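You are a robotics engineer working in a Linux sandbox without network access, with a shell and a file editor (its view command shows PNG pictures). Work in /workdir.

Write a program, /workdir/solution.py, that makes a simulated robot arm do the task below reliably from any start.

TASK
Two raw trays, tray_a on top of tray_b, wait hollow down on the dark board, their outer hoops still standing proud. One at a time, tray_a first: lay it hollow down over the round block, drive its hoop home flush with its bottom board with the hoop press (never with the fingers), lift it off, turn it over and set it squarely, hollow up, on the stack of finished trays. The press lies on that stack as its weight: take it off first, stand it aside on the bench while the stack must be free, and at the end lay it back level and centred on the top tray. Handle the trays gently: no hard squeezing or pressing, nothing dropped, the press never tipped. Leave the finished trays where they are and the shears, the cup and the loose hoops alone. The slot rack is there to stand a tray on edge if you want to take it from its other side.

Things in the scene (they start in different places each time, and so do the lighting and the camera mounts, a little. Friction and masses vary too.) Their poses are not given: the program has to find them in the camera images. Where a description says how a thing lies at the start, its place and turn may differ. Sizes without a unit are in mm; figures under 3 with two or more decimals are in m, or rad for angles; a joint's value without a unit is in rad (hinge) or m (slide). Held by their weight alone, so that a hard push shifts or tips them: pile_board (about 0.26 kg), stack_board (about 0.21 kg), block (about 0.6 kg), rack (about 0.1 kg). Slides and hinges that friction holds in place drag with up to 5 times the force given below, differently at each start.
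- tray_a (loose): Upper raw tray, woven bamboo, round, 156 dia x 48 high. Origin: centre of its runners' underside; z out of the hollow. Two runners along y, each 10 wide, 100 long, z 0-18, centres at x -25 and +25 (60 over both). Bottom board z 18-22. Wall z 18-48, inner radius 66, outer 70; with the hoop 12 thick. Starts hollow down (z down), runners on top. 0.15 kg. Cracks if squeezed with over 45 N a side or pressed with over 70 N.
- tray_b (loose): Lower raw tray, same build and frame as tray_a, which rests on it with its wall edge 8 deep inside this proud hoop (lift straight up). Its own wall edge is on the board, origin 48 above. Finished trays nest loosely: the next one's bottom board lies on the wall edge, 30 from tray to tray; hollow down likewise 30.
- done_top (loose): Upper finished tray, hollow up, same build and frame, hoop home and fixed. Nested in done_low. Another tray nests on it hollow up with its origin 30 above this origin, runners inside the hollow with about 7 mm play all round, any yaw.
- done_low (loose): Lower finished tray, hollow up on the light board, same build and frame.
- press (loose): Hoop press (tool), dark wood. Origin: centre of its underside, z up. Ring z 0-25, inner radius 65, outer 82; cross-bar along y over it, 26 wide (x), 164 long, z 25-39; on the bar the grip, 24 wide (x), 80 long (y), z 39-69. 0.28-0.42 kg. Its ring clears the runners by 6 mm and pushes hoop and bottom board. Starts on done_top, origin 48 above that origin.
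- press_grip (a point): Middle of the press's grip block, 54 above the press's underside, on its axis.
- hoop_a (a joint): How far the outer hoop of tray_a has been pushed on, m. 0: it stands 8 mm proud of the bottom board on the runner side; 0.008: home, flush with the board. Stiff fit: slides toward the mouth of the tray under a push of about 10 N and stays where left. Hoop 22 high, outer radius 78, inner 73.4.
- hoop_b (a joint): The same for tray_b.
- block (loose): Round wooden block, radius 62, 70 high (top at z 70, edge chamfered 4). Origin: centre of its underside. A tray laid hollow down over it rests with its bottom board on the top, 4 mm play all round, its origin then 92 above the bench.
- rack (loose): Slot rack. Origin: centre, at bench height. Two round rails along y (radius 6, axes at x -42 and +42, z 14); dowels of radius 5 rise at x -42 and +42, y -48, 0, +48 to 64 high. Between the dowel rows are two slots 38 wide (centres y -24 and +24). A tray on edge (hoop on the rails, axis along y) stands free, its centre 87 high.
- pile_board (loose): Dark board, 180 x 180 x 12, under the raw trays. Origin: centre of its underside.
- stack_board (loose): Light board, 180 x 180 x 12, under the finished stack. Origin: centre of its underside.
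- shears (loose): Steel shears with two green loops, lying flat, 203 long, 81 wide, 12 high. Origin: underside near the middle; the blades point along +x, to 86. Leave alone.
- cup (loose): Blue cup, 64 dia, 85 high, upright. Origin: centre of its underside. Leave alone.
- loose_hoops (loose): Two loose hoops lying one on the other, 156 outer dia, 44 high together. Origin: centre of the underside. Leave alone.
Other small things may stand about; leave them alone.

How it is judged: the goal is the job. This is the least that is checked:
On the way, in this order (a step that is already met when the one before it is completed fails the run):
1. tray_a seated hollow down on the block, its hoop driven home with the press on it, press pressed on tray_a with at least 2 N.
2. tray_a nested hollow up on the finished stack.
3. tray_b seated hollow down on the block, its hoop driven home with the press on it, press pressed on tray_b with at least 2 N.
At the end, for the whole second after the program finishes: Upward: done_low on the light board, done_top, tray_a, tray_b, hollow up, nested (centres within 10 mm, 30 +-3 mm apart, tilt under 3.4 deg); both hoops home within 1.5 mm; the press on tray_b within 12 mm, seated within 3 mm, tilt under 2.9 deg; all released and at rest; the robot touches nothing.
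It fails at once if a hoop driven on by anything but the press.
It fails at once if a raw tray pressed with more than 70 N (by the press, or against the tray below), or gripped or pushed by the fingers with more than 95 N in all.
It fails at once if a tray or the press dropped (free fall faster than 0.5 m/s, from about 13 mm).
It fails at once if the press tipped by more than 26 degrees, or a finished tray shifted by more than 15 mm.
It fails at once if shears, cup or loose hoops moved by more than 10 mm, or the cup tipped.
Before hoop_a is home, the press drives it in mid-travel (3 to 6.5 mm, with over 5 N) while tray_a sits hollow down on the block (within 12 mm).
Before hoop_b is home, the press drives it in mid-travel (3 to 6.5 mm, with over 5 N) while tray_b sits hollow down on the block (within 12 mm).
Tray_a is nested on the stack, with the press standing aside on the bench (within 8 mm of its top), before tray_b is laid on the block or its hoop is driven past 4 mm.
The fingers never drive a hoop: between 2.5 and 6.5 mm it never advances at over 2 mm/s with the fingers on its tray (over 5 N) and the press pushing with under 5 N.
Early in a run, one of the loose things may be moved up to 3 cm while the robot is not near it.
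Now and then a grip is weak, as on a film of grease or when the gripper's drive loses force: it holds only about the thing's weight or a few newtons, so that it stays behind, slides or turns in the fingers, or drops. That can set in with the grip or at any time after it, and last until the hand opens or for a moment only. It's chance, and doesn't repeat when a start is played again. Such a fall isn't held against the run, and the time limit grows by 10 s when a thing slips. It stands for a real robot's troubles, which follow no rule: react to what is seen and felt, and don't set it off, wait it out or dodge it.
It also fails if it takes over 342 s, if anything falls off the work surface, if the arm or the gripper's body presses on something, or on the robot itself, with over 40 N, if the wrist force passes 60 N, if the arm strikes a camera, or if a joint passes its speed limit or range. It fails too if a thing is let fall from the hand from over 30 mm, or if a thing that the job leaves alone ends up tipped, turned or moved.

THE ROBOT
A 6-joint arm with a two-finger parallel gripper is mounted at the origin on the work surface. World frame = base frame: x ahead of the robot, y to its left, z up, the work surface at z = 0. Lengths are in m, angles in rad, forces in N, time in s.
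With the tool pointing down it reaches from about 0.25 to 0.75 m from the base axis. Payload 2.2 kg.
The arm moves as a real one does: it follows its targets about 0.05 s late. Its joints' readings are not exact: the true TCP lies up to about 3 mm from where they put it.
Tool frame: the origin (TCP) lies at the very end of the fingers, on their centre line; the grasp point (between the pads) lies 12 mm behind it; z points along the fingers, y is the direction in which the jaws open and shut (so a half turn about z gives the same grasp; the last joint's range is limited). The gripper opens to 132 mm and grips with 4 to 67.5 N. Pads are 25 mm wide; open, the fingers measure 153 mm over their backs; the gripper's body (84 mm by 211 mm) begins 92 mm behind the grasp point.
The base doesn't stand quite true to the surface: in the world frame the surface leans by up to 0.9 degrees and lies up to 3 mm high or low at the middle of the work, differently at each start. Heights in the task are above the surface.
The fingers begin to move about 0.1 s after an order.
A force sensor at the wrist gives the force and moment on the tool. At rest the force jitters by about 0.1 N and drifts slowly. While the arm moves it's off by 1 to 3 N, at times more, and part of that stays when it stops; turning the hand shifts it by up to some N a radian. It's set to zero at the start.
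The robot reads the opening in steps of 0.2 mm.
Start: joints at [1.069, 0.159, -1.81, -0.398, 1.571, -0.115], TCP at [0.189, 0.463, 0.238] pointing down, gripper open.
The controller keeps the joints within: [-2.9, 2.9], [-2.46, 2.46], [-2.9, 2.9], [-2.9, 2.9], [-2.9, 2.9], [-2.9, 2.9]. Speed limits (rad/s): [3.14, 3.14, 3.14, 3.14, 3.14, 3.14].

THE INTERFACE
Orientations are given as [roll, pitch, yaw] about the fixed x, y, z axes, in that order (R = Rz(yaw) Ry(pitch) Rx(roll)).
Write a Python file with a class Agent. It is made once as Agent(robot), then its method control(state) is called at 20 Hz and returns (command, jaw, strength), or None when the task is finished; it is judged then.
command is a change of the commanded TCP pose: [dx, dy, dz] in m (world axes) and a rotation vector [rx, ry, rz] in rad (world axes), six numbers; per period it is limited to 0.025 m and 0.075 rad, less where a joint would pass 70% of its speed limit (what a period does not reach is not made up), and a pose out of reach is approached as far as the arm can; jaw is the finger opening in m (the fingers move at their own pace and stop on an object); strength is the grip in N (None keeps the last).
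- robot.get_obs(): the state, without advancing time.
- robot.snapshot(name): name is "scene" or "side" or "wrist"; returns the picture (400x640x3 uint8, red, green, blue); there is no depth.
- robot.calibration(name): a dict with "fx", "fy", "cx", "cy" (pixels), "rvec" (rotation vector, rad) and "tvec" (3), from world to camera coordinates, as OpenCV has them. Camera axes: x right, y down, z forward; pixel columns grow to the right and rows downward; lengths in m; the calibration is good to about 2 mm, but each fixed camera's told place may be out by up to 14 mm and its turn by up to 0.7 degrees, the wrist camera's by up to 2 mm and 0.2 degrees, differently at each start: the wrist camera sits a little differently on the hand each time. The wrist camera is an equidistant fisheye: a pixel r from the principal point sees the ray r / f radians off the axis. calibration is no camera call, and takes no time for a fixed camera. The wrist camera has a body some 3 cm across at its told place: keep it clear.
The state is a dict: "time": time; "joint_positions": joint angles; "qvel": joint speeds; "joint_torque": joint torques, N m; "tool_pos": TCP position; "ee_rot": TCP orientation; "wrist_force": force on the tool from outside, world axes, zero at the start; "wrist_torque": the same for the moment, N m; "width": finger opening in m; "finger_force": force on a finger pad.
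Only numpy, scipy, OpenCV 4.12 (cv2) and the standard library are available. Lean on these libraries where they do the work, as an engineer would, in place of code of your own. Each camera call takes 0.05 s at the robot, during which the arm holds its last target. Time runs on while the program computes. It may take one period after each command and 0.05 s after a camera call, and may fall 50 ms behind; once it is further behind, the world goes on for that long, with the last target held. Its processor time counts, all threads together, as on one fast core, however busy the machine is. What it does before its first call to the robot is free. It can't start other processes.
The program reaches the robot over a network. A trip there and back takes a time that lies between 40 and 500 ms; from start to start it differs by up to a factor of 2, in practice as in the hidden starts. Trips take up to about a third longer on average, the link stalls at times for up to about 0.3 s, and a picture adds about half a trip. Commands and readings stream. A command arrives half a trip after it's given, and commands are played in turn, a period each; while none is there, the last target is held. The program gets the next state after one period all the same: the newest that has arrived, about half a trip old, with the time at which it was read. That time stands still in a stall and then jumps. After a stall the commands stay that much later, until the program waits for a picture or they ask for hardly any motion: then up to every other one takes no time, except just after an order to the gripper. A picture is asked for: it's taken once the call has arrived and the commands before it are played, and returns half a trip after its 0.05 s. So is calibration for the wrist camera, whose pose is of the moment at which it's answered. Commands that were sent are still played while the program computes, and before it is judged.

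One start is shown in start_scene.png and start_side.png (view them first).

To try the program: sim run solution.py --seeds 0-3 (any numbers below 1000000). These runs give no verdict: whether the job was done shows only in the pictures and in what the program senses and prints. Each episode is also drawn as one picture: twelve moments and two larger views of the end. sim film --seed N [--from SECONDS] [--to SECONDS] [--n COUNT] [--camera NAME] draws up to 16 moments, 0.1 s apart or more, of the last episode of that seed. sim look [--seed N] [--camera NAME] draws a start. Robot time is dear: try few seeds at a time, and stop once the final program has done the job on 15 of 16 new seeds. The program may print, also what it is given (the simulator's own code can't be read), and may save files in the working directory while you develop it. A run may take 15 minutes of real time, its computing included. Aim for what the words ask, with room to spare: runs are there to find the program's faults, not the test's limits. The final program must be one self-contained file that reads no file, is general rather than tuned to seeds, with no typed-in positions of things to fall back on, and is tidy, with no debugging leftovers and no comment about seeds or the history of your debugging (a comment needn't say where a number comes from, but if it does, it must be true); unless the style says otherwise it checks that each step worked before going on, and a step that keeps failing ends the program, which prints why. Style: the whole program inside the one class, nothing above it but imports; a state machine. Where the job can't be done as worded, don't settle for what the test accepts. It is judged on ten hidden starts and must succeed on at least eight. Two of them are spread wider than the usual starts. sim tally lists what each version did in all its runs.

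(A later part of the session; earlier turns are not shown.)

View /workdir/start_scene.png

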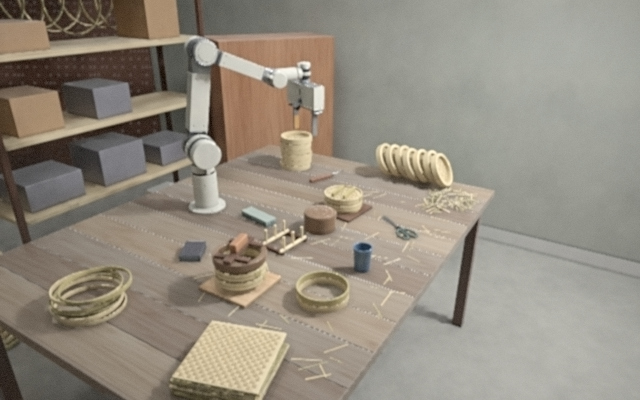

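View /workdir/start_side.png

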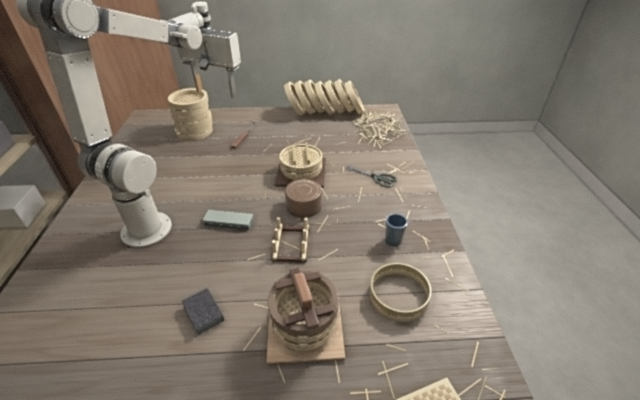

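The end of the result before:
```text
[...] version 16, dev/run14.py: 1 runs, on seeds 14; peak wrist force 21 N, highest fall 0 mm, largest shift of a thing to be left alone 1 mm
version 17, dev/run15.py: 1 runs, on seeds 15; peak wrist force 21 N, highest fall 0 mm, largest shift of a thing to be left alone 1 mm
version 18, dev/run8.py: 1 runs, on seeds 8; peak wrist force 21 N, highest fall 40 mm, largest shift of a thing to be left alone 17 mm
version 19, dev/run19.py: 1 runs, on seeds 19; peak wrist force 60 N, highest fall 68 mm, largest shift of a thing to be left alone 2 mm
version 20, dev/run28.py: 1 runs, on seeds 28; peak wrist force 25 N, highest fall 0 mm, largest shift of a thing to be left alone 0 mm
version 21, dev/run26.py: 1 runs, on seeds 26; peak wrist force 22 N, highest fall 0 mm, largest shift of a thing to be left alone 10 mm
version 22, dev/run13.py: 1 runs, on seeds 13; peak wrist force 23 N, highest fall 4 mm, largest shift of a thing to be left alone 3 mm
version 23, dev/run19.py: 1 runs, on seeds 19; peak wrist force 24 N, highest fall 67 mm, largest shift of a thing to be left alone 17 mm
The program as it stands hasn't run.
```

```bash
cd /workdir; sed -n 285,640p solution.py
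```

```bash
cd /workdir; sed -n 640,972p solution.py
```

```bash
cd /workdir; cat dev/data/out19.txt dev/data/out26.txt dev/data/out8.txt; cat dev/util.py dev/wrap.txt
```

```text
        aside = (self.at["rack"] - goal)[:3, 3] * (1, 1, 0)
        yield from self.carry(goal, 0.16 * aside / np.linalg.norm(aside))
        yield from self.lower(goal, entry=0.018)
        yield from self.release()
        view = yield from self.look_down(goal)
        T, support = self.fit("stack", goal, [view])
        miss = (T - goal)[:3, 3]
        self.check(support > 0.45 and np.hypot(*miss[:2]) < 0.007 and abs(miss[2]) < 0.007,
                   "the tray is not nested squarely")
        self.done, self.home, self.stack_seen = self.done + 1, False, True
        self.at["stack"] = self.lying(T[:2, 3], self.stack_height(), 0)
        self.at["tray"] = self.lying(self.at["pile"][:2, 3], self.PILE_TOP - self.TRAY_PITCH,
                                     self.yaw_of(self.at["pile"]), down=True)
        self.felt["tray"] = "pile" in self.levels
        return self.next_job()

    def replace_press(self):
        """Lay the press back on top of the stack."""
        if self.held is None:
            if not self.stack_seen:
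                yield from self.look_at_stack()
            yield from self.take_press()
        xy = self.at["stack"][:2, 3]
        goal = self.lying(xy, self.stack_height() + self.TRAY_HEIGHT, self.carry_yaw(xy))
        yield from self.carry(goal)
        yield from self.lower(goal)
        yield from self.release()
        view = yield from self.look_down(goal)
        T, support = self.fit("press", goal, [view])
        self.check(support > 0.45 and np.linalg.norm((T - goal)[:2, 3]) < 0.006,
                   "the press is not centred on the stack")
        return None

    def recover(self):
        """Get clear, find out where things are now, and take up the job from there."""
        yield from self.settle()
        if self.thing is None:
            return self.survey
        if self.held is not None and self.holding():
            yield from self.move(self.within_reach(self.shifted(self.target, self.UP * 0.02)), 0.04)
            if self.failed != self.recover and self.failures[self.failed, self.done] % 2:
                return self.failed
            if self.failed == self.rack_tray:
                return self.lay_tray
            yield from self.set_down()
        last_seen = self.at[self.thing] if self.held is None else self.last_held
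        yield from self.release()
        clear = self.shifted(self.target, self.UP * max(0.24 - self.target[2, 3], 0))
        yield from self.move(self.within_reach(clear), 0.25)
        self.felt[self.thing] = False
        yield from self.locate(last_seen)
        if self.thing == "press" and self.done < 2 and self.on_block():
            if np.linalg.norm((self.at["press"] - self.at["tray"])[:2, 3]) > 0.1:
                self.thing = "tray"
                yield from self.locate(self.at["tray"])
        return self.next_job()

    # ------------------------------------------------------------------ looking

    def kind(self):
        return "press" if self.thing == "press" else "tray" if self.home else "raw"

    def stack_height(self):
        return self.STACK_TOP + self.done * self.TRAY_PITCH

    def on_block(self):
        T = self.at["tray"]
        return (np.linalg.norm((T - self.at["block"])[:2, 3]) < 0.009 and T[2, 2] < -0.99
                and abs(self.height(T) - self.ON_BLOCK) < 0.007)

    def look(self):
        yield from self.wait(0.25)
        image = self.robot.snapshot("wrist")
        self.state = self.robot.get_obs()
        return self.make_view(image, self.tool(), self.state["width"])

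    def look_down(self, T, yaw=None):
        """A picture with the camera straight above a thing."""
        if yaw is None:
            yaw = self.easy_yaw(T[:2, 3], 2.2)
        above = self.pose(self.middle(T), "zx", (yaw, np.pi)) @ self.pose((-0.04, 0.01, -0.115))
        yield from self.travel(self.within_reach(above))
        return (yield from self.look())

    def find_again(self, kind, T, view):
        """A thing's pose from a close picture; one that lies level may have been moved a little."""
        if self.level(T):
            found, support = self.search(kind, [view], self.height(T), T[:2, 3] - 0.045, T[:2, 3] + 0.045, 1)
            found = self.facing(found, T[:3, 1])
            found, support = max((found, support), self.fit(kind, T, [view]), key=lambda f: f[1])
        else:
            found, support = self.fit(kind, T, [view])
        self.check(support > 0.4, f"the {kind} is not where it was")
        if kind == self.kind() and self.felt.get(self.thing):
            found[2, 3] = T[2, 3]
        return found

    def look_at_stack(self):
        """Refresh the stack's pose, unless something lies on it."""
        T = self.lying(self.at["stack"][:2, 3], self.stack_height(), 0)
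        if all(np.linalg.norm((self.at[name] - T)[:2, 3]) > 0.12 for name in ("press", "tray")):
            view = yield from self.look_down(T)
            found = self.find_again("stack", T, view)
            self.at["stack"] = self.lying(found[:2, 3], self.stack_height(), 0)
            if "stack" in self.levels:      # its felt height corrects the camera's
                self.mount[2, 3] += 0.7 * np.clip((found - self.at["stack"])[2, 3], -0.004, 0.004)
            self.stack_seen = True

    def locate(self, near):
        """Find the handled thing, however it lies, around the pose it was last known in."""
        T = self.at[self.thing]
        if self.level(T) and np.linalg.norm((near - T)[:3, 3]) < 0.04 and self.failed != self.recover:
            view = yield from self.look_down(T)
            found, support = self.fit(self.kind(), T, [view])
            if support > 0.72 and np.linalg.norm((found - T)[:3, 3]) < 0.007:    # it stayed where it was
                self.at[self.thing] = found
                return
        self.at[self.thing], self.stack_seen, self.felt = near, False, {}
        yaw, views = self.easy_yaw(near[:2, 3], 1.6), []
        for height, reach in ((0.26, 0.13), (0.36, 0.3)):
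            for x, y in ((-0.04, 0.12), (-0.04, -0.1), (0.04, 0.01)):
                above = self.pose((*near[:2, 3], height), "zx", (yaw, np.pi)) @ self.pose((x, y, 0))
                yield from self.move(self.within_reach(above))
                views.append((yield from self.look()))
            finder = self.find_press if self.thing == "press" else self.find_tray
            T, support = finder(views[-3:], near[:2, 3] - reach, near[:2, 3] + reach)
            if support > 0.45:
                break
        self.check(support > 0.35, f"the {self.thing} cannot be found")
        self.at[self.thing] = self.at_rest(T)
        for name in ("block", "rack"):
            xy = self.at[name][:2, 3]
            found, support = self.search(name, views, 0, xy - 0.08, xy + 0.08, 1)
            if support > 0.55:
                self.at[name] = found

    def at_rest(self, T):
        """A found pose made level, if it is nearly so and at a height where things can lie flat."""
        down = T[2, 2] < 0
        if self.thing == "press":
            rests = 0, 0.012, 0.074, 0.082, self.stack_height() + self.TRAY_HEIGHT
        else:
            rests = (0.048, 0.060, 0.091) if down else (0, 0.012, self.stack_height() + self.TRAY_PITCH)
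        if abs(T[2, 2]) > 0.995 and abs(np.subtract(rests, self.height(T))).min() < 0.0045:
            return self.lying(T[:2, 3], self.height(T), self.yaw_of(T), down)
        return T

    # ------------------------------------------------------------------ handling

    def holding(self):
        return self.state["width"] > self.GRIPS[self.grip][0] - 0.009

    def take_press(self):
        self.thing, T = "press", self.at["press"]
        view = yield from self.look_down(T, self.angles(T @ self.choose(self.press_grasps(), T))[0])
        T = self.at["press"] = self.find_again("press", T, view)
        self.parked = False
        yield from self.take_from_above(self.choose(self.press_grasps(), T), "press")

    def take_from_above(self, grasp, grip):
        """Grip with the fingertips a little short of the face on which the gripped part stands.

        Unless its height is known, that face is felt for first. The joints stick when they reverse,
        so the hand then rises well clear and comes down again.
        """
        self.grip, self.jaw = grip, self.GRIPS[grip][1]
        T = self.at[self.thing]
        out = T[:3, 2] * (1 if grip == "press" else -1)
        yield from self.travel(self.shifted(T @ grasp, out * 0.045))
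        if self.level(T) and not self.felt.get(self.thing):     # a leaning thing would rock
            yield from self.move(self.shifted(T @ grasp, out * 0.009), 0.04, guard=8)
            yield from self.feel(-out, 0.019)
            error = (self.state["tool_pos"] - (T @ grasp)[:3, 3]) @ out
            T = self.at[self.thing] = self.shifted(T, out * error)
            yield from self.move(self.shifted(T @ grasp, out * 0.016), 0.04)
        yield from self.move(self.shifted(T @ grasp, out * 0.004), 0.04, guard=8)
        yield from self.close()

    def take_by_rim(self):
        """Pinch wall and hoop, one finger inside the hollow."""
        self.thing, self.grip, self.jaw = "tray", "rim", self.GRIPS["rim"][1]
        T = self.at["tray"]
        yaw, pitch, _ = self.angles(T @ self.choose(self.rim_grasps(T), T))
        before = self.pose(self.middle(T), "zyx", (yaw, 0.55 * pitch, np.pi)) @ self.pose((-0.02, 0, -0.15))
        yield from self.travel(self.within_reach(before))
        views = [(yield from self.look())]
        T, support = self.best_fit("tray", self.leanings(T, (0.15,), 4), views, self.FREE)
        self.check(support > 0.45, "the tray does not stand where it was left")
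        grasp, back = self.choose(self.rim_grasps(T), T), self.pose((0, 0, -self.RUN_UP))
        self.at["tray"] = T
        yield from self.travel(T @ grasp @ back)
        views.append((yield from self.look()))
        T = self.at["tray"] = self.fit("tray", T, views, self.FREE, spans=(0.005, 0.004, 0.003))[0]
        yield from self.move(T @ grasp, 0.04, guard=8)
        yield from self.close()

    def close(self):
        """Meet the part softly, then squeeze."""
        width, _, force = self.GRIPS[self.grip]
        self.strength = 10
        for self.jaw in np.linspace(self.jaw, width - 0.004, 8):
            yield np.zeros(6)
        self.jaw, self.strength = 0.0, force
        yield from self.wait(0.25)
        yield from self.settle()
        self.check(abs(self.state["width"] - width) < 0.005, "the fingers missed their hold")
        self.check(self.state["finger_force"] > 0.5 * force, "the grip is weak")
        self.held = np.linalg.inv(self.tool()) @ self.at[self.thing]
        self.last_held, self.slid = self.at[self.thing], False
        yield from self.move(self.shifted(self.target, self.UP * 0.005), 0.015)

    def release(self):
        self.held = None
        if self.grip:
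            self.jaw = max(self.GRIPS[self.grip][1], self.state["width"])
        yield from self.wait(0.4)
        yield from self.move(self.target @ self.pose((0, 0, -0.005)), 0.015)
        yield from self.move(self.within_reach(self.target @ self.pose((0, 0, -0.032))), 0.1)

    def carry(self, goal, aside=(0, 0, 0)):
        """Bring the held thing over (or beside) its goal and see how it sits in the hand."""
        for _ in range(3):
            self.check(self.clearance(goal @ np.linalg.inv(self.held), fingers=False) > 0.003,
                       f"the {self.thing} cannot be put in place as it is held")
            tool = self.shifted(goal, aside) @ np.linalg.inv(self.held)
            yield from self.travel(self.within_reach(tool), descend=False)
            view = yield from self.look()
            before, self.held = self.held, self.fit_held(view)
            if np.linalg.norm(self.turn_between(before, self.held)) < 0.15:
                self.hide(view, view["tool"] @ self.held, self.hull())
                return view
        raise self.Fault(f"the {self.thing} keeps turning in the fingers")

    def lower(self, goal, entry=0.0, doubt=0.005, give=0.0):
        """Lower the held thing until it rests at its goal.

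        entry: length of the last stretch, where it passes close to other things; doubt: how well
        the height is known; give: how much lower it may rightly come to rest.
        """
        tool, doubt = goal @ np.linalg.inv(self.held), doubt + 0.005 * self.slid
        if np.linalg.norm((tool - self.target)[:2, 3]) > 0.01:
            yield from self.travel(tool, descend=False)
        near = self.shifted(tool, self.UP * (entry + doubt + 0.004))
        if self.target[2, 3] > near[2, 3] + 0.06:
            yield from self.move(self.shifted(near, self.UP * 0.045), 0.12, guard=10)
        yield from self.move(near, 0.033, guard=7)
        yield from self.move(self.shifted(tool, self.UP * doubt), 5 * self.creep(), guard=6)
        yield from self.feel(-self.UP, 2 * doubt + give + 0.005)
        self.at[self.thing] = self.tool() @ self.held
        yield self.step(self.shifted(self.target, self.UP * (self.state["tool_pos"][2] - self.target[2, 3])))

    def push(self, least):
        """Push straight down by at least a distance, until the force rises without further give."""
        start, deepest = self.state["tool_pos"], 0.0
        drag = [self.state["wrist_force"][2]] * 3
        while np.linalg.norm(self.state["wrist_force"]) < self.MAX_PUSH:
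            offset, force = start - self.state["tool_pos"], self.state["wrist_force"][2]
            self.check(offset[2] < 0.02, "the press meets no stop")
            if offset[2] > deepest + 0.0003:
                deepest = offset[2]
                drag.append(force)
            if offset[2] > least and force > drag[-3] + 10:
                break
            speed = self.creep() * (0.8 if force < 35 else 0.35)
            yield from self.advance(offset * (1, 1, 0) * 0.3 / self.delay() - self.UP * speed)

    def set_down(self):
        """Put the held thing on bare bench, as level as the hand allows."""
        T, xy = self.target @ self.held, self.free_spot()
        goal = self.lying(xy, 0, self.yaw_of(T))
        if self.grip == "runners":
            goal = self.lying(xy, self.TRAY_HEIGHT, self.yaw_of(T), down=True)
        if self.clearance(goal @ np.linalg.inv(self.held), fingers=False) < 0:
            goal = self.shifted(T, (*xy, 0.05) - self.middle(T))
        yield from self.travel(goal @ np.linalg.inv(self.held), descend=False)
        yield from self.move(self.shifted(goal, self.UP * 0.04) @ np.linalg.inv(self.held), 0.04, guard=8)
        yield from self.feel(-self.UP, self.target[2, 3], pace=2)
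        self.last_held = self.tool() @ self.held
        yield self.step(self.tool())

    def feel(self, direction, distance, pace=1):
        """Creep along until the wrist feels a touch."""
        arriving = self.state["wrist_force"]
        yield from self.settle()
        free, start = self.state["wrist_force"], self.target[:3, 3]
        if (arriving - free) @ direction > 2 * self.TOUCH:
            return
        while (free - self.state["wrist_force"]) @ direction < self.TOUCH:
            self.check((self.target[:3, 3] - start) @ direction < distance, "nothing is felt where it should be")
            yield from self.advance(direction * self.creep() * pace)

    # ------------------------------------------------------------------ planning

    def easy_yaw(self, xy, limit):
        """The hand's present yaw, kept within a limit of the arm's bearing at a place."""
        bearing = np.arctan2(xy[1], xy[0])
        return np.clip(self.angles(self.target)[0], bearing - limit, bearing + limit)

    def carry_yaw(self, xy):
        return self.yaw_of(self.target @ self.held) + self.easy_yaw(xy, 1.4) - self.angles(self.target)[0]

    def press_grasps(self):
        """Tool poses in the press's frame: over the grip's ends, fingertips on the cross-bar."""
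        return [self.pose((0, 0, 0.039), "zx", (a, np.pi)) for a in (0, np.pi)]

    def runner_grasp(self, lean):
        """Over both runners, leaning to the tray's +y, fingertips on the bottom board."""
        return self.pose((0, 0.006 * np.sin(lean), 0.018 - 0.0125 * np.sin(lean)), "xz", (lean, -np.pi / 2))

    def runner_grasps(self):
        return [self.pose(axes="z", angles=(a,)) @ self.runner_grasp(lean)
                for a, lean in product((0, np.pi), (0, np.pi / 8, np.pi / 4))]

    def rim_grasps(self, T):
        """On the rim, leaning along it; for a steep tray only where the jaws lie level."""
        places = np.arctan2(-T[2, 0], T[2, 1]) + np.arange(0, 2 * np.pi, np.pi if T[2, 2] < 0.7 else np.pi / 4)
        leans = np.radians(np.arange(-45, 46, 5) if T[2, 2] < 0.7 else (-20, 0, 20))
        return [self.pose(axes="z", angles=(place,))
                @ self.pose((0.0715, -0.010 * np.sin(lean), 0.027 + 0.0125 * abs(np.sin(lean))),
                            "xz", (np.pi - lean, flip * np.pi / 2))
                for place, lean, flip in product(places, leans, (-1, 1))]

    def grasp_cost(self, T, grasp):
        """Prefers a grasp square to the thing, with room around the hand and easy joint angles."""
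        tool = T @ grasp
        back = tool @ self.pose((0, 0, -self.RUN_UP))
        q, raised = self.joints(tool), self.joints(self.shifted(back, self.UP * (0.23 - back[2, 3])))
        if tool[2, 2] > -0.32 or tool[2, 0] < -0.75 or q is None or raised is None:
            return np.inf
        room = min(self.clearance(tool), self.clearance(back))
        if room < 0:
            return np.inf
        return (10 * (1 - abs(grasp[2, 2])) + 200 * max(0.014 - room, 0) + max(abs(q[5]) - 1.7, 0)
                + 4 * max(abs(q[2]) - 2.3, 0.8 - abs(raised[2]), 0)
                + 0.05 * abs(q - self.state["joint_positions"]).max())

    def choose(self, grasps, T):
        grasp = min(grasps, key=lambda g: self.grasp_cost(T, g))
        self.check(self.grasp_cost(T, grasp) < np.inf, "no grasp is free and within reach")
        return grasp

    def choose_slot(self):
        """The tray's pose in the rack's frame that leaves the hand most room, from block to rim grip."""
        def cost(slot):
            T, slant = self.at["rack"] @ slot, self.runner_grasp(np.pi / 4)
            return (self.grasp_cost(self.facing(self.at["tray"], T[:3, 2]), slant) + self.grasp_cost(T, slant)
                    + min(self.grasp_cost(T, grasp) for grasp in self.rim_grasps(T)))
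        return min((self.pose((0, y, 0.087), "zx", (a, np.pi / 2)) @ self.pose((0, 0, -0.033))
                    for y, a in product((-0.024, 0.024), (0, np.pi))), key=cost)

    def nest_pose(self):
        """The held tray nested on the stack, at the yaw that takes least turning."""
        def cost(goal):
            q = self.joints(self.shifted(goal, self.UP * 0.06) @ np.linalg.inv(self.held))
            if q is None:
                return np.inf
```

```text
                return np.inf
            turn = np.linalg.norm(self.turn_between(self.target @ self.held, goal))
            return turn + 3 * max(abs(q[5]) - 2.3, 0) + 5 * max(0.8 - abs(q[2]), 0)
        return min((self.lying(self.at["stack"][:2, 3], self.stack_height() + self.TRAY_PITCH, yaw)
                    for yaw in np.arange(0, 2 * np.pi, 0.1)), key=cost)

    def obstacles(self, without):
        """Standing things as rows of x, y, radius, top."""
        rows = []
        for name, radius, top in (("block", 0.062, 0.070), ("rack", 0.075, 0.064), ("cup", 0.065, 0.085),
                                  ("stack", 0.08, self.stack_height() + self.TRAY_HEIGHT),
                                  ("pile", 0.08, 0.012 if self.done else 0.060)):
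            if name in self.at:
                xy = self.at[name][:2, 3]
                rows.append((*xy, radius, self.bench(xy) + top))
        for name, top in (("tray", 0.03), ("press", 0.04)):
            if name != without:
                x, y, z = self.middle(self.at[name])
                rows.append((x, y, 0.082, z + min(top + 0.08 * np.hypot(*self.at[name][:2, 2]), 0.08)))
        return np.array(rows)

    def clearance(self, tool, fingers=True):
        """Least distance of hand, camera and wrist from standing things and low clutter."""
        q = self.joints(tool)
        if q is None:
            return -1.0
        wrist = self.apply(tool, (0, 0, -self.LINKS[5]))
        link = self.pose(wrist, "zy", (q[0], q[1] - q[2] + q[3]))
        body = self.apply(tool, self.box_points(*self.BODY, 7))
        balls = np.vstack([np.c_[body, np.zeros(len(body))], np.r_[wrist, 0.06],
                           np.r_[(tool @ self.mount)[:3, 3], 0.03],
                           np.r_[self.apply(link, (0, 0, -self.LINKS[3])), 0.06]])
        low = (balls[:, 2] - balls[:, 3]).min() - 0.045
        if fingers:     # these may come much closer to things than the rest
            balls = np.vstack([balls, np.c_[self.apply(tool, [(0, -0.025, 0), (0, 0.025, 0)]), [-0.014] * 2]])
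        things = self.obstacles(without=self.thing or "press")
        beside = np.linalg.norm(balls[:, None, :2] - things[:, :2], axis=2) - things[:, 2]
        return min(low, (np.maximum(beside, balls[:, 2:3] - things[:, 3]).min(1) - balls[:, 3]).min())

    def hull(self):
        """Points around the handled thing, in its frame."""
        rims = ((84, 0), (84, 40)) if self.thing == "press" else ((60, 0), (80, 14), (78, 48))
        a = np.linspace(0, 2 * np.pi, 24, endpoint=False)
        return np.vstack([np.c_[r * np.cos(a), r * np.sin(a), z + 0 * a] for r, z in rims]) / 1000

    def free_spot(self):
        """Bare bench near block and stack, out of the rack's way and not behind the stack."""
        grid, maps, seen = self.plan_view(self.overview, *self.BENCH, 0.01)
        red, yellow = maps[..., self.RED], maps[..., self.YELLOW]
        odd = (abs(red) > 0.11) | (yellow > 0.09) | (yellow + 0.6 * red < -0.08) | ~seen
        odd = cv2.morphologyEx(odd.astype(np.uint8), cv2.MORPH_OPEN, np.ones((3, 3), np.uint8))
        odd[[0, -1]] = odd[:, [0, -1]] = 1
        room = cv2.distanceTransform(1 - odd, cv2.DIST_L2, 5).ravel() * self.CELL
        spots = grid.reshape(-1, 3)[:, :2]
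        away = {name: np.linalg.norm(spots - T[:2, 3], axis=1) for name, T in self.at.items()}
        room = np.minimum(room, np.min(list(away.values()), 0) - 0.1)
        radius = np.linalg.norm(spots, axis=1)
        behind = (away["block"] - away["stack"]) / np.linalg.norm((self.at["block"] - self.at["stack"])[:2, 3]) > 0.6
        cost = (away["block"] + 0.5 * away["stack"] + 0.5 * radius + 0.3 * behind + 30 * (0.13 - room).clip(0)
                + 3 * (0.27 - away["rack"]).clip(0) + 100 * ((radius < 0.355) | (radius > 0.66)))
        return spots[cost.argmin()]

    # ------------------------------------------------------------------ motion

    def tool(self):
        return self.pose(self.state["tool_pos"], "zyx", self.state["ee_rot"][::-1])

    def joints(self, tool):
        """Joint angles for a tool pose; None if it is out of reach or near a joint's limit."""
        base, upper, fore, link, offset, hand = self.LINKS
        x, y, z = tool[:3, 3] - hand * tool[:3, 2]
        if np.hypot(x, y) < 0.2:
            return None
        q1 = np.arctan2(y, x) - np.arcsin(offset / np.hypot(x, y))
        c, s = np.cos(q1), np.sin(q1)
        out, side, up = np.array([[c, s, 0], [-s, c, 0], [0, 0, 1]]) @ tool[:3, :3]
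        pitch = np.arctan2(-up[2], out[2])
        u, v = c * x + s * y - link * np.sin(pitch), z - base - link * np.cos(pitch)
        bend = (u * u + v * v - upper ** 2 - fore ** 2) / (2 * upper * fore)
        if abs(bend) > 0.99:
            return None
        q3 = -np.arccos(bend)
        q2 = np.arctan2(u, v) + np.arctan2(fore * np.sin(q3), upper + fore * bend)
        q = np.array([q1, q2, q3, pitch - q2 + q3, np.arccos(-side[2]), np.arctan2(-side[0], -side[1])])
        return q if (abs(q) < self.JOINT_RANGE).all() else None

    def angles(self, tool):
        """Yaw, pitch and roll, with the yaw counted the way the last joint turns."""
        yaw, pitch, roll = Rotation.from_matrix(tool[:3, :3]).as_euler("ZYX")
        q = self.joints(tool)
        self.check(q is not None, "a pose is out of reach")
        return np.array([self.nearest_yaw(yaw, q[0] - q[5], 2 * np.pi), pitch, roll % (2 * np.pi)])

    def within_reach(self, tool):
        """The pose, drawn toward the middle of the arm's range as far as it takes."""
        for _ in range(20):
            q = self.joints(tool)
            if q is not None and 0.35 < -q[2] < 2.7:
                break
            radius = np.hypot(*tool[:2, 3])
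            tool = self.shifted(tool, tool[:3, 3] * (1, 1, 0) * np.copysign(0.01 / radius, self.MID_REACH - radius))
        return tool

    def delay(self):
        """Time from a command to the reading that shows its effect."""
        return np.median(self.trips) + 0.12

    def creep(self):
        """The speed at which a touch is overrun by under a millimetre; less where the arm is stiffer."""
        return 0.0009 * np.clip(2.2 * np.hypot(*self.target[:2, 3]) - 0.2, 0.5, 1) / self.delay()

    def step(self, goal):
        if self.held is not None:
            self.check(self.holding(), f"the {self.thing} slipped out of the fingers")
            self.last_held = self.tool() @ self.held
            self.slid |= self.state["finger_force"] < 0.6 * self.GRIPS[self.grip][2]
        command = np.r_[goal[:3, 3] - self.target[:3, 3], self.turn_between(self.target, goal)]
        self.target = goal
        return command

    def advance(self, velocity):
        """One period of motion; stands still for as long as the readings stall."""
        time = self.state["time"]
        yield self.step(self.shifted(self.target, velocity * self.PERIOD))
        while self.state["time"] == time:
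            yield np.zeros(6)

    def wait(self, seconds):
        for _ in range(round(seconds / self.PERIOD)):
            yield np.zeros(6)

    def settle(self):
        """Wait until all commands are played and the readings have caught up."""
        yield from self.wait(0.15)
        before = self.state["time"]
        lens = self.robot.calibration("wrist")
        self.state = self.robot.get_obs()
        self.trips.append(self.state["time"] - before)
        return lens

    def between(self, start, goal):
        """The way between tool poses: straight but clear of the base, turning about what is held."""
        pivot = np.zeros(3) if self.held is None else self.middle(self.held)
        a, b = (np.r_[self.apply(T, pivot), self.angles(T)] for T in (start, goal))
        berth = min(0.34, np.hypot(*a[:2]), np.hypot(*b[:2]))

        def way(u):
            x = a + u * (b - a)
            x[:2] *= max(berth / np.hypot(*x[:2]), 1)
            return self.pose(x[:3], "zyx", x[3:]) @ self.pose(-pivot)
        return way

    def move(self, goal, speed=0.45, guard=18):
        """A smooth straight move, given up if the wrist force grows by more than `guard`."""
        way = self.between(self.target, goal)
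        poses = [way(u) for u in np.linspace(0, 1, 11)]
        q = [self.joints(T) for T in poses]
        self.check(all(x is not None for x in q), "the way is out of reach")
        pairs = list(zip(poses, poses[1:]))
        pace = 1.0 if self.held is None else 0.8
        time = 10 * max(abs(np.diff(q, axis=0)).max() / (1.7 * pace),
                        max(np.linalg.norm(self.turn_between(a, b)) for a, b in pairs) / (1.4 * pace),
                        max(np.linalg.norm((b - a)[:3, 3]) for a, b in pairs) / speed)
        ramp = np.hanning(int(np.clip(time * 30, 4, 10 if speed > 0.03 else 4)) + 2)[1:-1]
        rate = np.convolve(np.ones(int(time / self.PERIOD) + 1), ramp)
        before = self.state["wrist_force"]
        for u in np.cumsum(rate) / rate.sum():
            force = self.state["wrist_force"]
            self.check(np.linalg.norm(force - before) < guard
                       or np.linalg.norm(force) < np.linalg.norm(before) + guard / 2, "something is in the way")
            yield self.step(way(u))

    def travel(self, goal, descend=True):
        """Up, across and down, clear of everything that stands along the way."""
        empty = self.held is None
        load = self.box_points((0, 0, 0), (0.013, 0.06, 0), 3) if empty else self.apply(self.held, self.hull())
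        points = np.vstack([load, self.box_points(*self.BODY, 3)])
        things = self.obstacles(without=None if empty else self.thing)
        way = self.between(self.target, goal)
        swept = np.array([self.apply(way(u), points) for u in np.linspace(0, 1, 15)])
        near = np.linalg.norm(swept[:, :, None, :2] - things[:, :2], axis=3) < things[:, 2] + 0.03
        need = (np.where(near, things[:, 3], 0).max(2).clip(0.045) + 0.02 - swept[..., 2]).max(1)
        u = np.linspace(0, 1, len(need))
        first, last = linprog((1, 1), -np.c_[1 - u, u], -need).x
        if first > 0.001:
            yield from self.move(self.shifted(self.target, self.UP * first), 0.3 if empty else 0.1)
        yield from self.move(self.shifted(goal, self.UP * last), 0.45 if empty else 0.3)
        if descend and last > 0:
            yield from self.move(goal, 0.15)

    # ------------------------------------------------------------------ geometry

    @staticmethod
    def pose(p=(0, 0, 0), axes="", angles=()):
        """4x4 pose from a position and successive turns about the moving axes."""
        T = np.eye(4)
        for axis, angle in zip(axes, angles):
            T[:3, :3] = T[:3, :3] @ cv2.Rodrigues(np.eye(3)["xyz".index(axis)] * angle)[0]
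        T[:3, 3] = p
        return T

    @staticmethod
    def shifted(T, d):
        T = T.copy()
        T[:3, 3] += d
        return T

    @staticmethod
    def apply(T, points):
        return np.asarray(points) @ T[:3, :3].T + T[:3, 3]

    @staticmethod
    def turn_between(A, B):
        return Rotation.from_matrix(B[:3, :3] @ A[:3, :3].T).as_rotvec()

    @staticmethod
    def yaw_of(T):
        """Turn about the vertical, read from the y axis."""
        return np.arctan2(-T[0, 1], T[1, 1])

    @staticmethod
    def nearest_yaw(yaw, near, period=np.pi):
        return yaw + period * round((near - yaw) / period)

    @staticmethod
    def level(T):
        return abs(T[2, 2]) > 0.999

    def facing(self, T, direction):
        """Of a thing's two like poses, half a turn apart, the one whose y axis is along a direction."""
        return T if T[:3, 1] @ direction >= 0 else T @ self.pose(axes="z", angles=(np.pi,))

    def middle(self, T):
        """Middle of a tray or of the press."""
        return self.apply(T, (0, 0, 0.03))

    def height(self, T):
        return T[2, 3] - self.bench(T[:2, 3])

    def bench(self, xy):
        """Height of the bench: its plane, corrected near the points that were felt."""
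        place = np.array((1, xy[0] - self.MID_REACH, xy[1]))
        felt = np.reshape(list(self.levels.values()), (-1, 4))
        near = np.exp(-((felt[:, :3] - place) ** 2).sum(1) / 0.1 ** 2)
        return self.plane @ place + near @ (felt[:, 3] - felt[:, :3] @ self.plane)

    def lying(self, xy, height, yaw, down=False):
        """Pose parallel to the bench, upright or upside down."""
        ahead, left = self.plane[1:].clip(-0.016, 0.016)
        return self.pose((xy[0], xy[1], self.bench(xy) + height), "xyzy", (left, -ahead, yaw, np.pi * down))

    def learn_bench(self, name, T, height):
        """Refit the bench plane, given that the origin of T stands `height` above it, if that can be so."""
        leeway = 0.002 if name in self.levels or len(self.levels) > 2 else 0.018
        if self.slid or abs(self.height(T) - height) > leeway or not self.level(T):
            return False
        self.levels[name] = (1, T[0, 3] - self.MID_REACH, T[1, 3], T[2, 3] - height)
        rows = np.vstack([list(self.levels.values()), np.diag([0.2, 0.08, 0.06, 0])[:3]])
        self.plane = np.linalg.lstsq(rows[:, :3], rows[:, 3], rcond=None)[0]
        return True

    # ------------------------------------------------------------------ vision

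    def make_view(self, image, tool, width):
        """Colour channels of a wrist picture, and the mask of what the hand does not hide."""
        r, g, b = cv2.split(cv2.GaussianBlur(image.astype(np.float32), (0, 0), 0.7) + 8)
        level = cv2.blur(g, (25, 25))
        red = (r - 1.113 * g) / level
        yellow = (g - 1.172 * b) / level - 0.9 * red
        light = np.sqrt(g / 30)
        view = dict(tool=tool, camera=tool @ self.mount, mask=np.ones(red.shape, np.uint8),
                    maps=np.dstack([1.5 * red, yellow, 0.6 * yellow - 1.3 * red, light,
                                    0.5 * yellow + 0.2 * light]))
        view["mask"][self.HAND_ROW:] = 0
        for side in (-1, 1):
            finger = self.box_points((0, side * (width / 2 + 0.007), -0.05), (0.015, 0.009, 0.052))
            self.hide(view, tool, finger)
        return view

    @staticmethod
    def box_points(centre, half, n=5):
        return np.array(list(product(np.linspace(-1, 1, n), repeat=3))) * half + centre

    def hide(self, view, T, points):
        pixels = self.project(view, self.apply(T, points)).round().astype(np.int32)
        cv2.fillConvexPoly(view["mask"], cv2.convexHull(pixels), 0)

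    def project(self, view, points):
        q = (points - view["camera"][:3, 3]) @ view["camera"][:3, :3]
        r = np.hypot(q[..., 0], q[..., 1]) + 1e-9
        scale = np.arctan2(r, q[..., 2]) / r
        return (q[..., :2] * scale[..., None] * self.focal + self.principal).astype(np.float32)

    def sample(self, view, points):
        """Channels and visibility at a 2-D array of world points."""
        pixels = self.project(view, points)
        return (cv2.remap(view["maps"], pixels, None, cv2.INTER_LINEAR),
                cv2.remap(view["mask"], pixels, None, cv2.INTER_NEAREST) > 0)

    def plan_view(self, views, low, high, height, cell=CELL):
        """The views laid onto a plane above the bench: grid points, channels, and where seen."""
        x, y = np.meshgrid(np.arange(low[0], high[0], cell),
                           np.arange(low[1], high[1], cell), indexing="ij")
        z = self.plane[0] + self.plane[1] * (x - self.MID_REACH) + self.plane[2] * y + height
        grid = np.dstack([x, y, z])
        total, weights = 0, 1e-12
        for view in views:
            maps, seen = self.sample(view, grid)
            ray = view["camera"][:3, 3] - grid
            weight = seen * (ray[..., 2] ** 2 / (ray * ray).sum(2)) ** 8
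            total, weights = total + maps * weight[..., None], weights + weight
        return grid, (total / weights[..., None]).astype(np.float32), weights > 1e-6

    def pattern(self, kind, x, y):
        """How a thing looks from above: (channel, own z of the pattern, pattern at x, y in mm)."""
        x, y, r = abs(x), abs(y), np.hypot(x, y)
        if kind == "block":
            return self.RED, 0.066, r < 62
        if kind == "press":
            bars = ((x < 14) & (y < 82)) | ((x < 54) & (abs(y - 47.5) < 9))
            return self.RED, 0.038, np.maximum(bars, 0.7 * ((r > 65) & (r < 82)))
        if kind == "rack":
            return self.YELLOW, 0.016, (((abs(x - 42) < 7) & (y < 70))
                                        - 0.6 * ((x < 35) & (abs(y - 62) < 6)))
        if kind == "stack":
            return self.YELLOW, 0.040, r < 78
        return self.YELLOW, 0.008, (r < 77) + 0.5 * ((abs(x - 25) < 6) & (y < 50))

    def search(self, kind, views, height, low, high, tries=5):
        """Find a thing lying level with its centre between two corners: (pose, support)."""
        down = kind in self.TRAYS
        ticks = np.arange(-30, 31) * self.CELL
        x, y = np.meshgrid(ticks * 1000, ticks * 1000, indexing="ij")
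```

```text
seed 19: ran (328.37 s, 4.22 s of it while the program computed)
  peaks (forces smoothed over 0.04 s; joint_speed as a share of its limit): {'wrist_N': 24.07, 'joint_speed': 0.54}
  printed:
    8 s, survey: the press is not seen
    18 s, survey: the press is not seen
    116.8 TEST DROP rack_tray/lower/move
    117 s, rack_tray: the tray slipped out of the fingers
    128 s, lay_tray: something is in the way
    189.0 TEST DROP nest_tray/carry/travel/move
    190 s, nest_tray: the tray slipped out of the fingers
    281.5 TEST DROP rack_tray/carry/travel/move
    282 s, rack_tray: the tray slipped out of the fingers
    Finished: both trays are on the stack, under the press.
    trip 0.09169999999998879 done 2
seed 19 drawn, picture: /workdir/pics/film_30_19.png
1 run
forces 19 16s 11N survey/move; 25s 9N survey/move; 25s 9N survey/move; 39s 9N park_press/take_press/take_from_above; 53s 11N park_press/release/wait; 92s 21N drive_hoop/push/advance; 102s 10N park_press/release/wait; 128s 12N recover/settle/wait; 241s 12N drive_hoop/take_press/take_from_above; 246s 8N drive_hoop/carry/travel; 258s 24N drive_hoop/push/advance; 306s 9N replace_press/take_press/look_down; 313s 12N replace_press/take_press/take_from_above | finger max on tray 30
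seed 26: ran (239.05 s, 1.48 s of it while the program computed)
  peaks (forces smoothed over 0.04 s; joint_speed as a share of its limit): {'wrist_N': 21.62, 'joint_speed': 0.53}
  printed:
    7.7 spot 0.1302 [0.27 0.25]
    13.1 mount [-1.04  0.83] {'rack': [505.0, -125.0], 'block': [480.0, 161.0], 'pile': [498.0, -345.0], 'press': [516.0, 377.0], 'cup': [722.0, -154.0], 'stack': [516.0, 377.0], 'tray': [498.0, -345.0]}
    17.4 touch 2.3924
    19.8 grip 0.08 34.9602
    22.5 held [-1.3   0.31  0.  ] [ 0.   -0.    0.03]
    29.2 landed [0.57 0.28 0.55]
    37.4 touch 0.6964
    39.8 grip 0.0598 27.958
    43.9 held [-1.1 -0.4  0. ] [0.   0.   0.01]
    49.3 landed [ 0.63  0.27 -0.02]
    56.6 grip 0.0798 34.9937
    60.4 held [-1.21 -0.29  0.  ] [ 0.   -0.    0.03]
    63.7 landed [ 0.43  0.24 -0.29]
    68.1 drag [2.5  8.04 8.23 8.14 8.3  8.29] [-4.87 -1.52 18.92]
    68.6 pressed 0.2876 7.2964 0.1397
    71.9 held [0.21 0.2  0.  ] [ 0.   -0.    0.02]
    77.0 landed [0.26 0.2  0.  ]
    88.1 grip 0.06 5.7679
    88 s, rack_tray: the grip is weak
    101.4 touch -2.1529
    103.7 grip 0.0598 27.9454
    108.0 held [-0.16 -0.21 -0.  ] [ 0.   -0.    0.12]
    114.9 landed [ 0.43 -0.09 -1.75]
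    124.0 grip 0.0114 28.6786
    128.1 held [ 0.45  0.72 -4.32] [-2.18  1.55 -0.37]
    132.9 landed [ 0.6   0.17 -0.64]
    142.4 grip 0.0598 27.9991
    146.8 held [-1.04 -0.25 -0.01] [-0.    0.   -0.01]
    152.5 landed [ 0.64  0.17 -0.21]
    159.8 grip 0.0798 34.9883
    163.6 held [-0.68 -0.37  0.  ] [ 0.   -0.    0.03]
    167.0 landed [ 0.49 -0.07 -0.04]
    171.7 drag [3.13 7.97 7.97 8.18 7.95 7.97] [-4.67 -1.83 18.01]
    172.2 pressed 0.0412 7.3427 -2.186
    175.3 held [0.15 0.32 0.  ] [ 0.   -0.    0.02]
    180.2 landed [0.19 0.09 0.01]
    189.8 grip 0.0596 27.9831
    193.6 held [-0.33 -0.9   0.  ] [ 0.    0.   -0.01]
    200.2 landed [ 0.41  0.08 -0.33]
    210.3 grip 0.0115 30.5087
    214.6 held [ 0.83 -1.98 -7.84] [6.73 2.91 0.06]
    219.4 landed [0.25 0.13 4.66]
    227.6 grip 0.0798 34.9988
    232.2 held [ 0.36 -0.   -0.  ] [-0. -0. -0.]
    234.7 landed [0.22 0.23 0.61]
    Finished: both trays are on the stack, under the press.
    trip 0.13329999999999842 done 2
seed 26 drawn, picture: /workdir/pics/film_28_26.png
1 run
forces 26 18s 9N park_press/take_press/take_from_above; 69s 22N drive_hoop/push/advance; 77s 10N park_press/release/wait; 172s 21N drive_hoop/push/advance; 181s 9N park_press/release/wait | finger max on tray 31
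seed 8: ran (306.92 s, 2.75 s of it while the program computed)
  peaks (forces smoothed over 0.04 s; joint_speed as a share of its limit): {'wrist_N': 21.2, 'joint_speed': 0.53}
  printed:
    7.5 spot 0.153 [0.25 0.26]
    12.9 mount [-0.12  1.05] {'rack': [465.0, 56.0], 'block': [453.0, -127.0], 'pile': [468.0, -368.0], 'press': [496.0, 300.0], 'cup': [752.0, -148.0], 'stack': [496.0, 300.0], 'tray': [468.0, -368.0]}
    16.8 touch 2.5702
    19.2 grip 0.0798 34.9831
    20.4 TEST DROP park_press/carry/travel/move
    21 s, park_press: the press slipped out of the fingers
    27.1 located [390.3  282.67  46.56] [-0.62 -0.12  0.78] 0.7316
    33.2 grip 0.08 34.8767
    36.8 held [ 3.78 -0.5  -0.01] [ 0.   -0.    0.03]
    43.8 landed [ 0.55  0.32 -1.61]
    51.9 touch -0.2671
    54.3 grip 0.0598 28.0121
    57.6 held [-1.08 -0.94 -0.01] [-0.    0.   -0.01]
    62.5 landed [0.36 0.38 0.75]
    69.9 grip 0.0798 34.9862
    73.9 held [-0.93 -0.18 -0.01] [-0.   -0.   -0.06]
    78.6 landed [ 0.59  0.2  -2.77]
    83.2 drag [ 0.8   7.01  7.17  7.11  6.8   7.16 13.44] [-3.57  3.98 17.09]
    83.7 pressed 2.7744 8.2081 -0.7103
    87.9 held [-0.26 -0.07 -0.01] [-0.   -0.   -0.01]
    92.1 landed [0.43 0.25 0.06]
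    100.8 grip 0.06 7.8258
    101 s, rack_tray: the grip is weak
    114.7 touch -2.4468
    117.3 grip 0.0598 28.004
    121.2 held [ 0.58 -1.31 -0.  ] [-0.   -0.   -0.04]
    127.9 landed [ 0.53 -0.07 -0.02]
    136.9 grip 0.0114 29.2397
    141.2 held [ 0.47  0.58 -3.02] [-1.27  1.2  -0.09]
    146.0 landed [ 0.63  0.34 -2.02]
    155.2 grip 0.0598 27.9861
    158.7 held [-1.22 -0.44 -0.01] [-0.    0.   -0.03]
    163.9 landed [ 0.57  0.17 -0.2 ]
    172.3 touch 2.6956
    174.7 grip 0.0798 34.9965
    178.6 held [-1.12 -0.15 -0.  ] [ 0.   -0.   -0.01]
    182.5 landed [ 0.54  0.12 -0.16]
    187.2 drag [0.64 8.08 8.14 8.04 8.23 8.21] [-4.16  3.41 18.23]
    187.6 pressed 0.1594 7.9023 -1.1186
    191.8 held [-0.06  0.01 -0.  ] [-0.   -0.   -0.01]
    194.8 landed [0.46 0.3  2.67]
    202.8 grip 0.06 10.9081
    203 s, rack_tray: the grip is weak
    216.5 touch -1.8824
    218.9 grip 0.0596 28.0452
    220.5 TEST DROP rack_tray/carry/travel/move
    221 s, rack_tray: the tray slipped out of the fingers
    227.1 located [ 445.82 -130.3    96.56] [ 0.02  0.08 -1.  ] 0.6344
    237.0 touch -4.0077
    239.4 grip 0.0596 28.0455
    243.4 held [ 1.77 -0.36 -0.  ] [0.   0.   0.07]
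    249.4 landed [0.36 0.28 0.95]
    258.5 grip 0.011 29.6738
    262.6 held [-0.43  0.    1.07] [-0.58 -0.43 -0.69]
    263.2 TEST DROP nest_tray/lower/travel/move
    264 s, nest_tray: the tray slipped out of the fingers
    270.2 located [691.2  242.4    2.58] [ 0.01 -0.    1.  ] 0.7632
    276.5 grip 0.0114 29.9064
    280.8 held [-2.61 -0.66 -2.34] [ 1.38 -1.91 -0.59]
    284.6 landed [0.45 0.45 1.43]
    293.6 touch 1.5386
    295.9 grip 0.0798 34.9916
    300.3 held [-0.91 -0.39 -0.  ] [-0.   -0.   -0.02]
    302.7 landed [0.67 0.32 0.05]
    Finished: both trays are on the stack, under the press.
    trip 0.10829999999999984 done 2
seed 8 drawn, picture: /workdir/pics/film_23_8.png
1 run
forces 8 17s 8N park_press/take_press/take_from_above; 47s 11N lay_tray/look_down/travel; 84s 19N drive_hoop/push/advance; 172s 11N drive_hoop/take_press/take_from_above; 177s 10N drive_hoop/carry/travel; 187s 22N drive_hoop/push/advance; 195s 10N park_press/release/wait; 294s 11N replace_press/take_press/take_from_above | finger max on tray 30
import cv2,numpy as np
np.set_printoptions(precision=1,suppress=True,linewidth=170)
def draw(A,im,view,kind,T,size=420,half=None):
    P,N,C=A.outline(kind,A.apply(np.linalg.inv(T),view['camera'][:3,3]))
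    px=A.project(view,A.apply(T,P)); c=(px.max(0)+px.min(0))/2; h=half or np.ptp(px,axis=0).max()*.6
    s=size/2/h; M=np.array([[s,0,size/2-s*c[0]],[0,s,size/2-s*c[1]]])
    im=np.where(view['mask'][...,None]>0,im,im*.7).astype('u1')
    o=cv2.warpAffine(im[...,::-1].copy(),M,(size,size),flags=cv2.INTER_CUBIC)
    for p in px@M[:,:2].T+M[:,2]: cv2.circle(o,tuple(int(v) for v in (p*8).round()),9,(255,0,0),-1,cv2.LINE_AA,3)
    return o
def sheet(I,n,f='m.png'):
    I=I+[I[0]*0]*(-len(I)%n); cv2.imwrite(f,np.vstack([np.hstack(I[i:i+n]) for i in range(0,len(I),n)]))


import pickle, traceback
Base = Agent
class Agent(Base):
    def __init__(s, robot):
        super().__init__(robot); s.L=[]; s.V=[]; s.F=[]; np.set_printoptions(precision=2,suppress=True,linewidth=170)
    def note(s,*a): print('%.1f'%s.state['time'],*[round(x,4) if isinstance(x,float) else x for x in a])
    def make_view(s,image,tool,width):
        v=super().make_view(image,tool,width); v['id']=len(s.V); s.V.append(dict(im=image,tool=tool,width=width,mount=s.mount.copy(),t=s.state['time'],plane=s.plane.copy(),at=dict(s.at),held=s.held,done=s.done,home=s.home,thing=s.thing)); return v
    def fit(s,kind,guess,views,*a,**k):
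        T,sup=super().fit(kind,guess,views,*a,**k); s.F.append((s.state['time'],kind,guess,T,sup,[v['id'] for v in views])); return T,sup
    def fit_block(s,guess,views):
        T,sup=super().fit_block(guess,views); s.F.append((s.state['time'],'block',guess,T,sup,[v['id'] for v in views])); return T,sup
    def where(s):
        g=s.machine;n=[]
        while g is not None and hasattr(g,'gi_code'): n.append(g.gi_code.co_name); g=g.gi_yieldfrom
        return '/'.join(n[1:])
    def dump(s): pickle.dump(dict(L=s.L,V=s.V,F=s.F,focal=getattr(s,'focal',0),principal=getattr(s,'principal',0)),open('/workdir/dev/data/r_SEED.pkl','wb'))
    def control(s,st):
        try: c=super().control(st)
        except Exception: print(traceback.format_exc()); c=None
        s.L.append((dict(s.state),s.target,s.where(),s.jaw))
        if c is None or len(s.L)%1000==0: s.dump()
        if c is None: print('trip',np.median(s.trips),'done',s.done)
        return c
```

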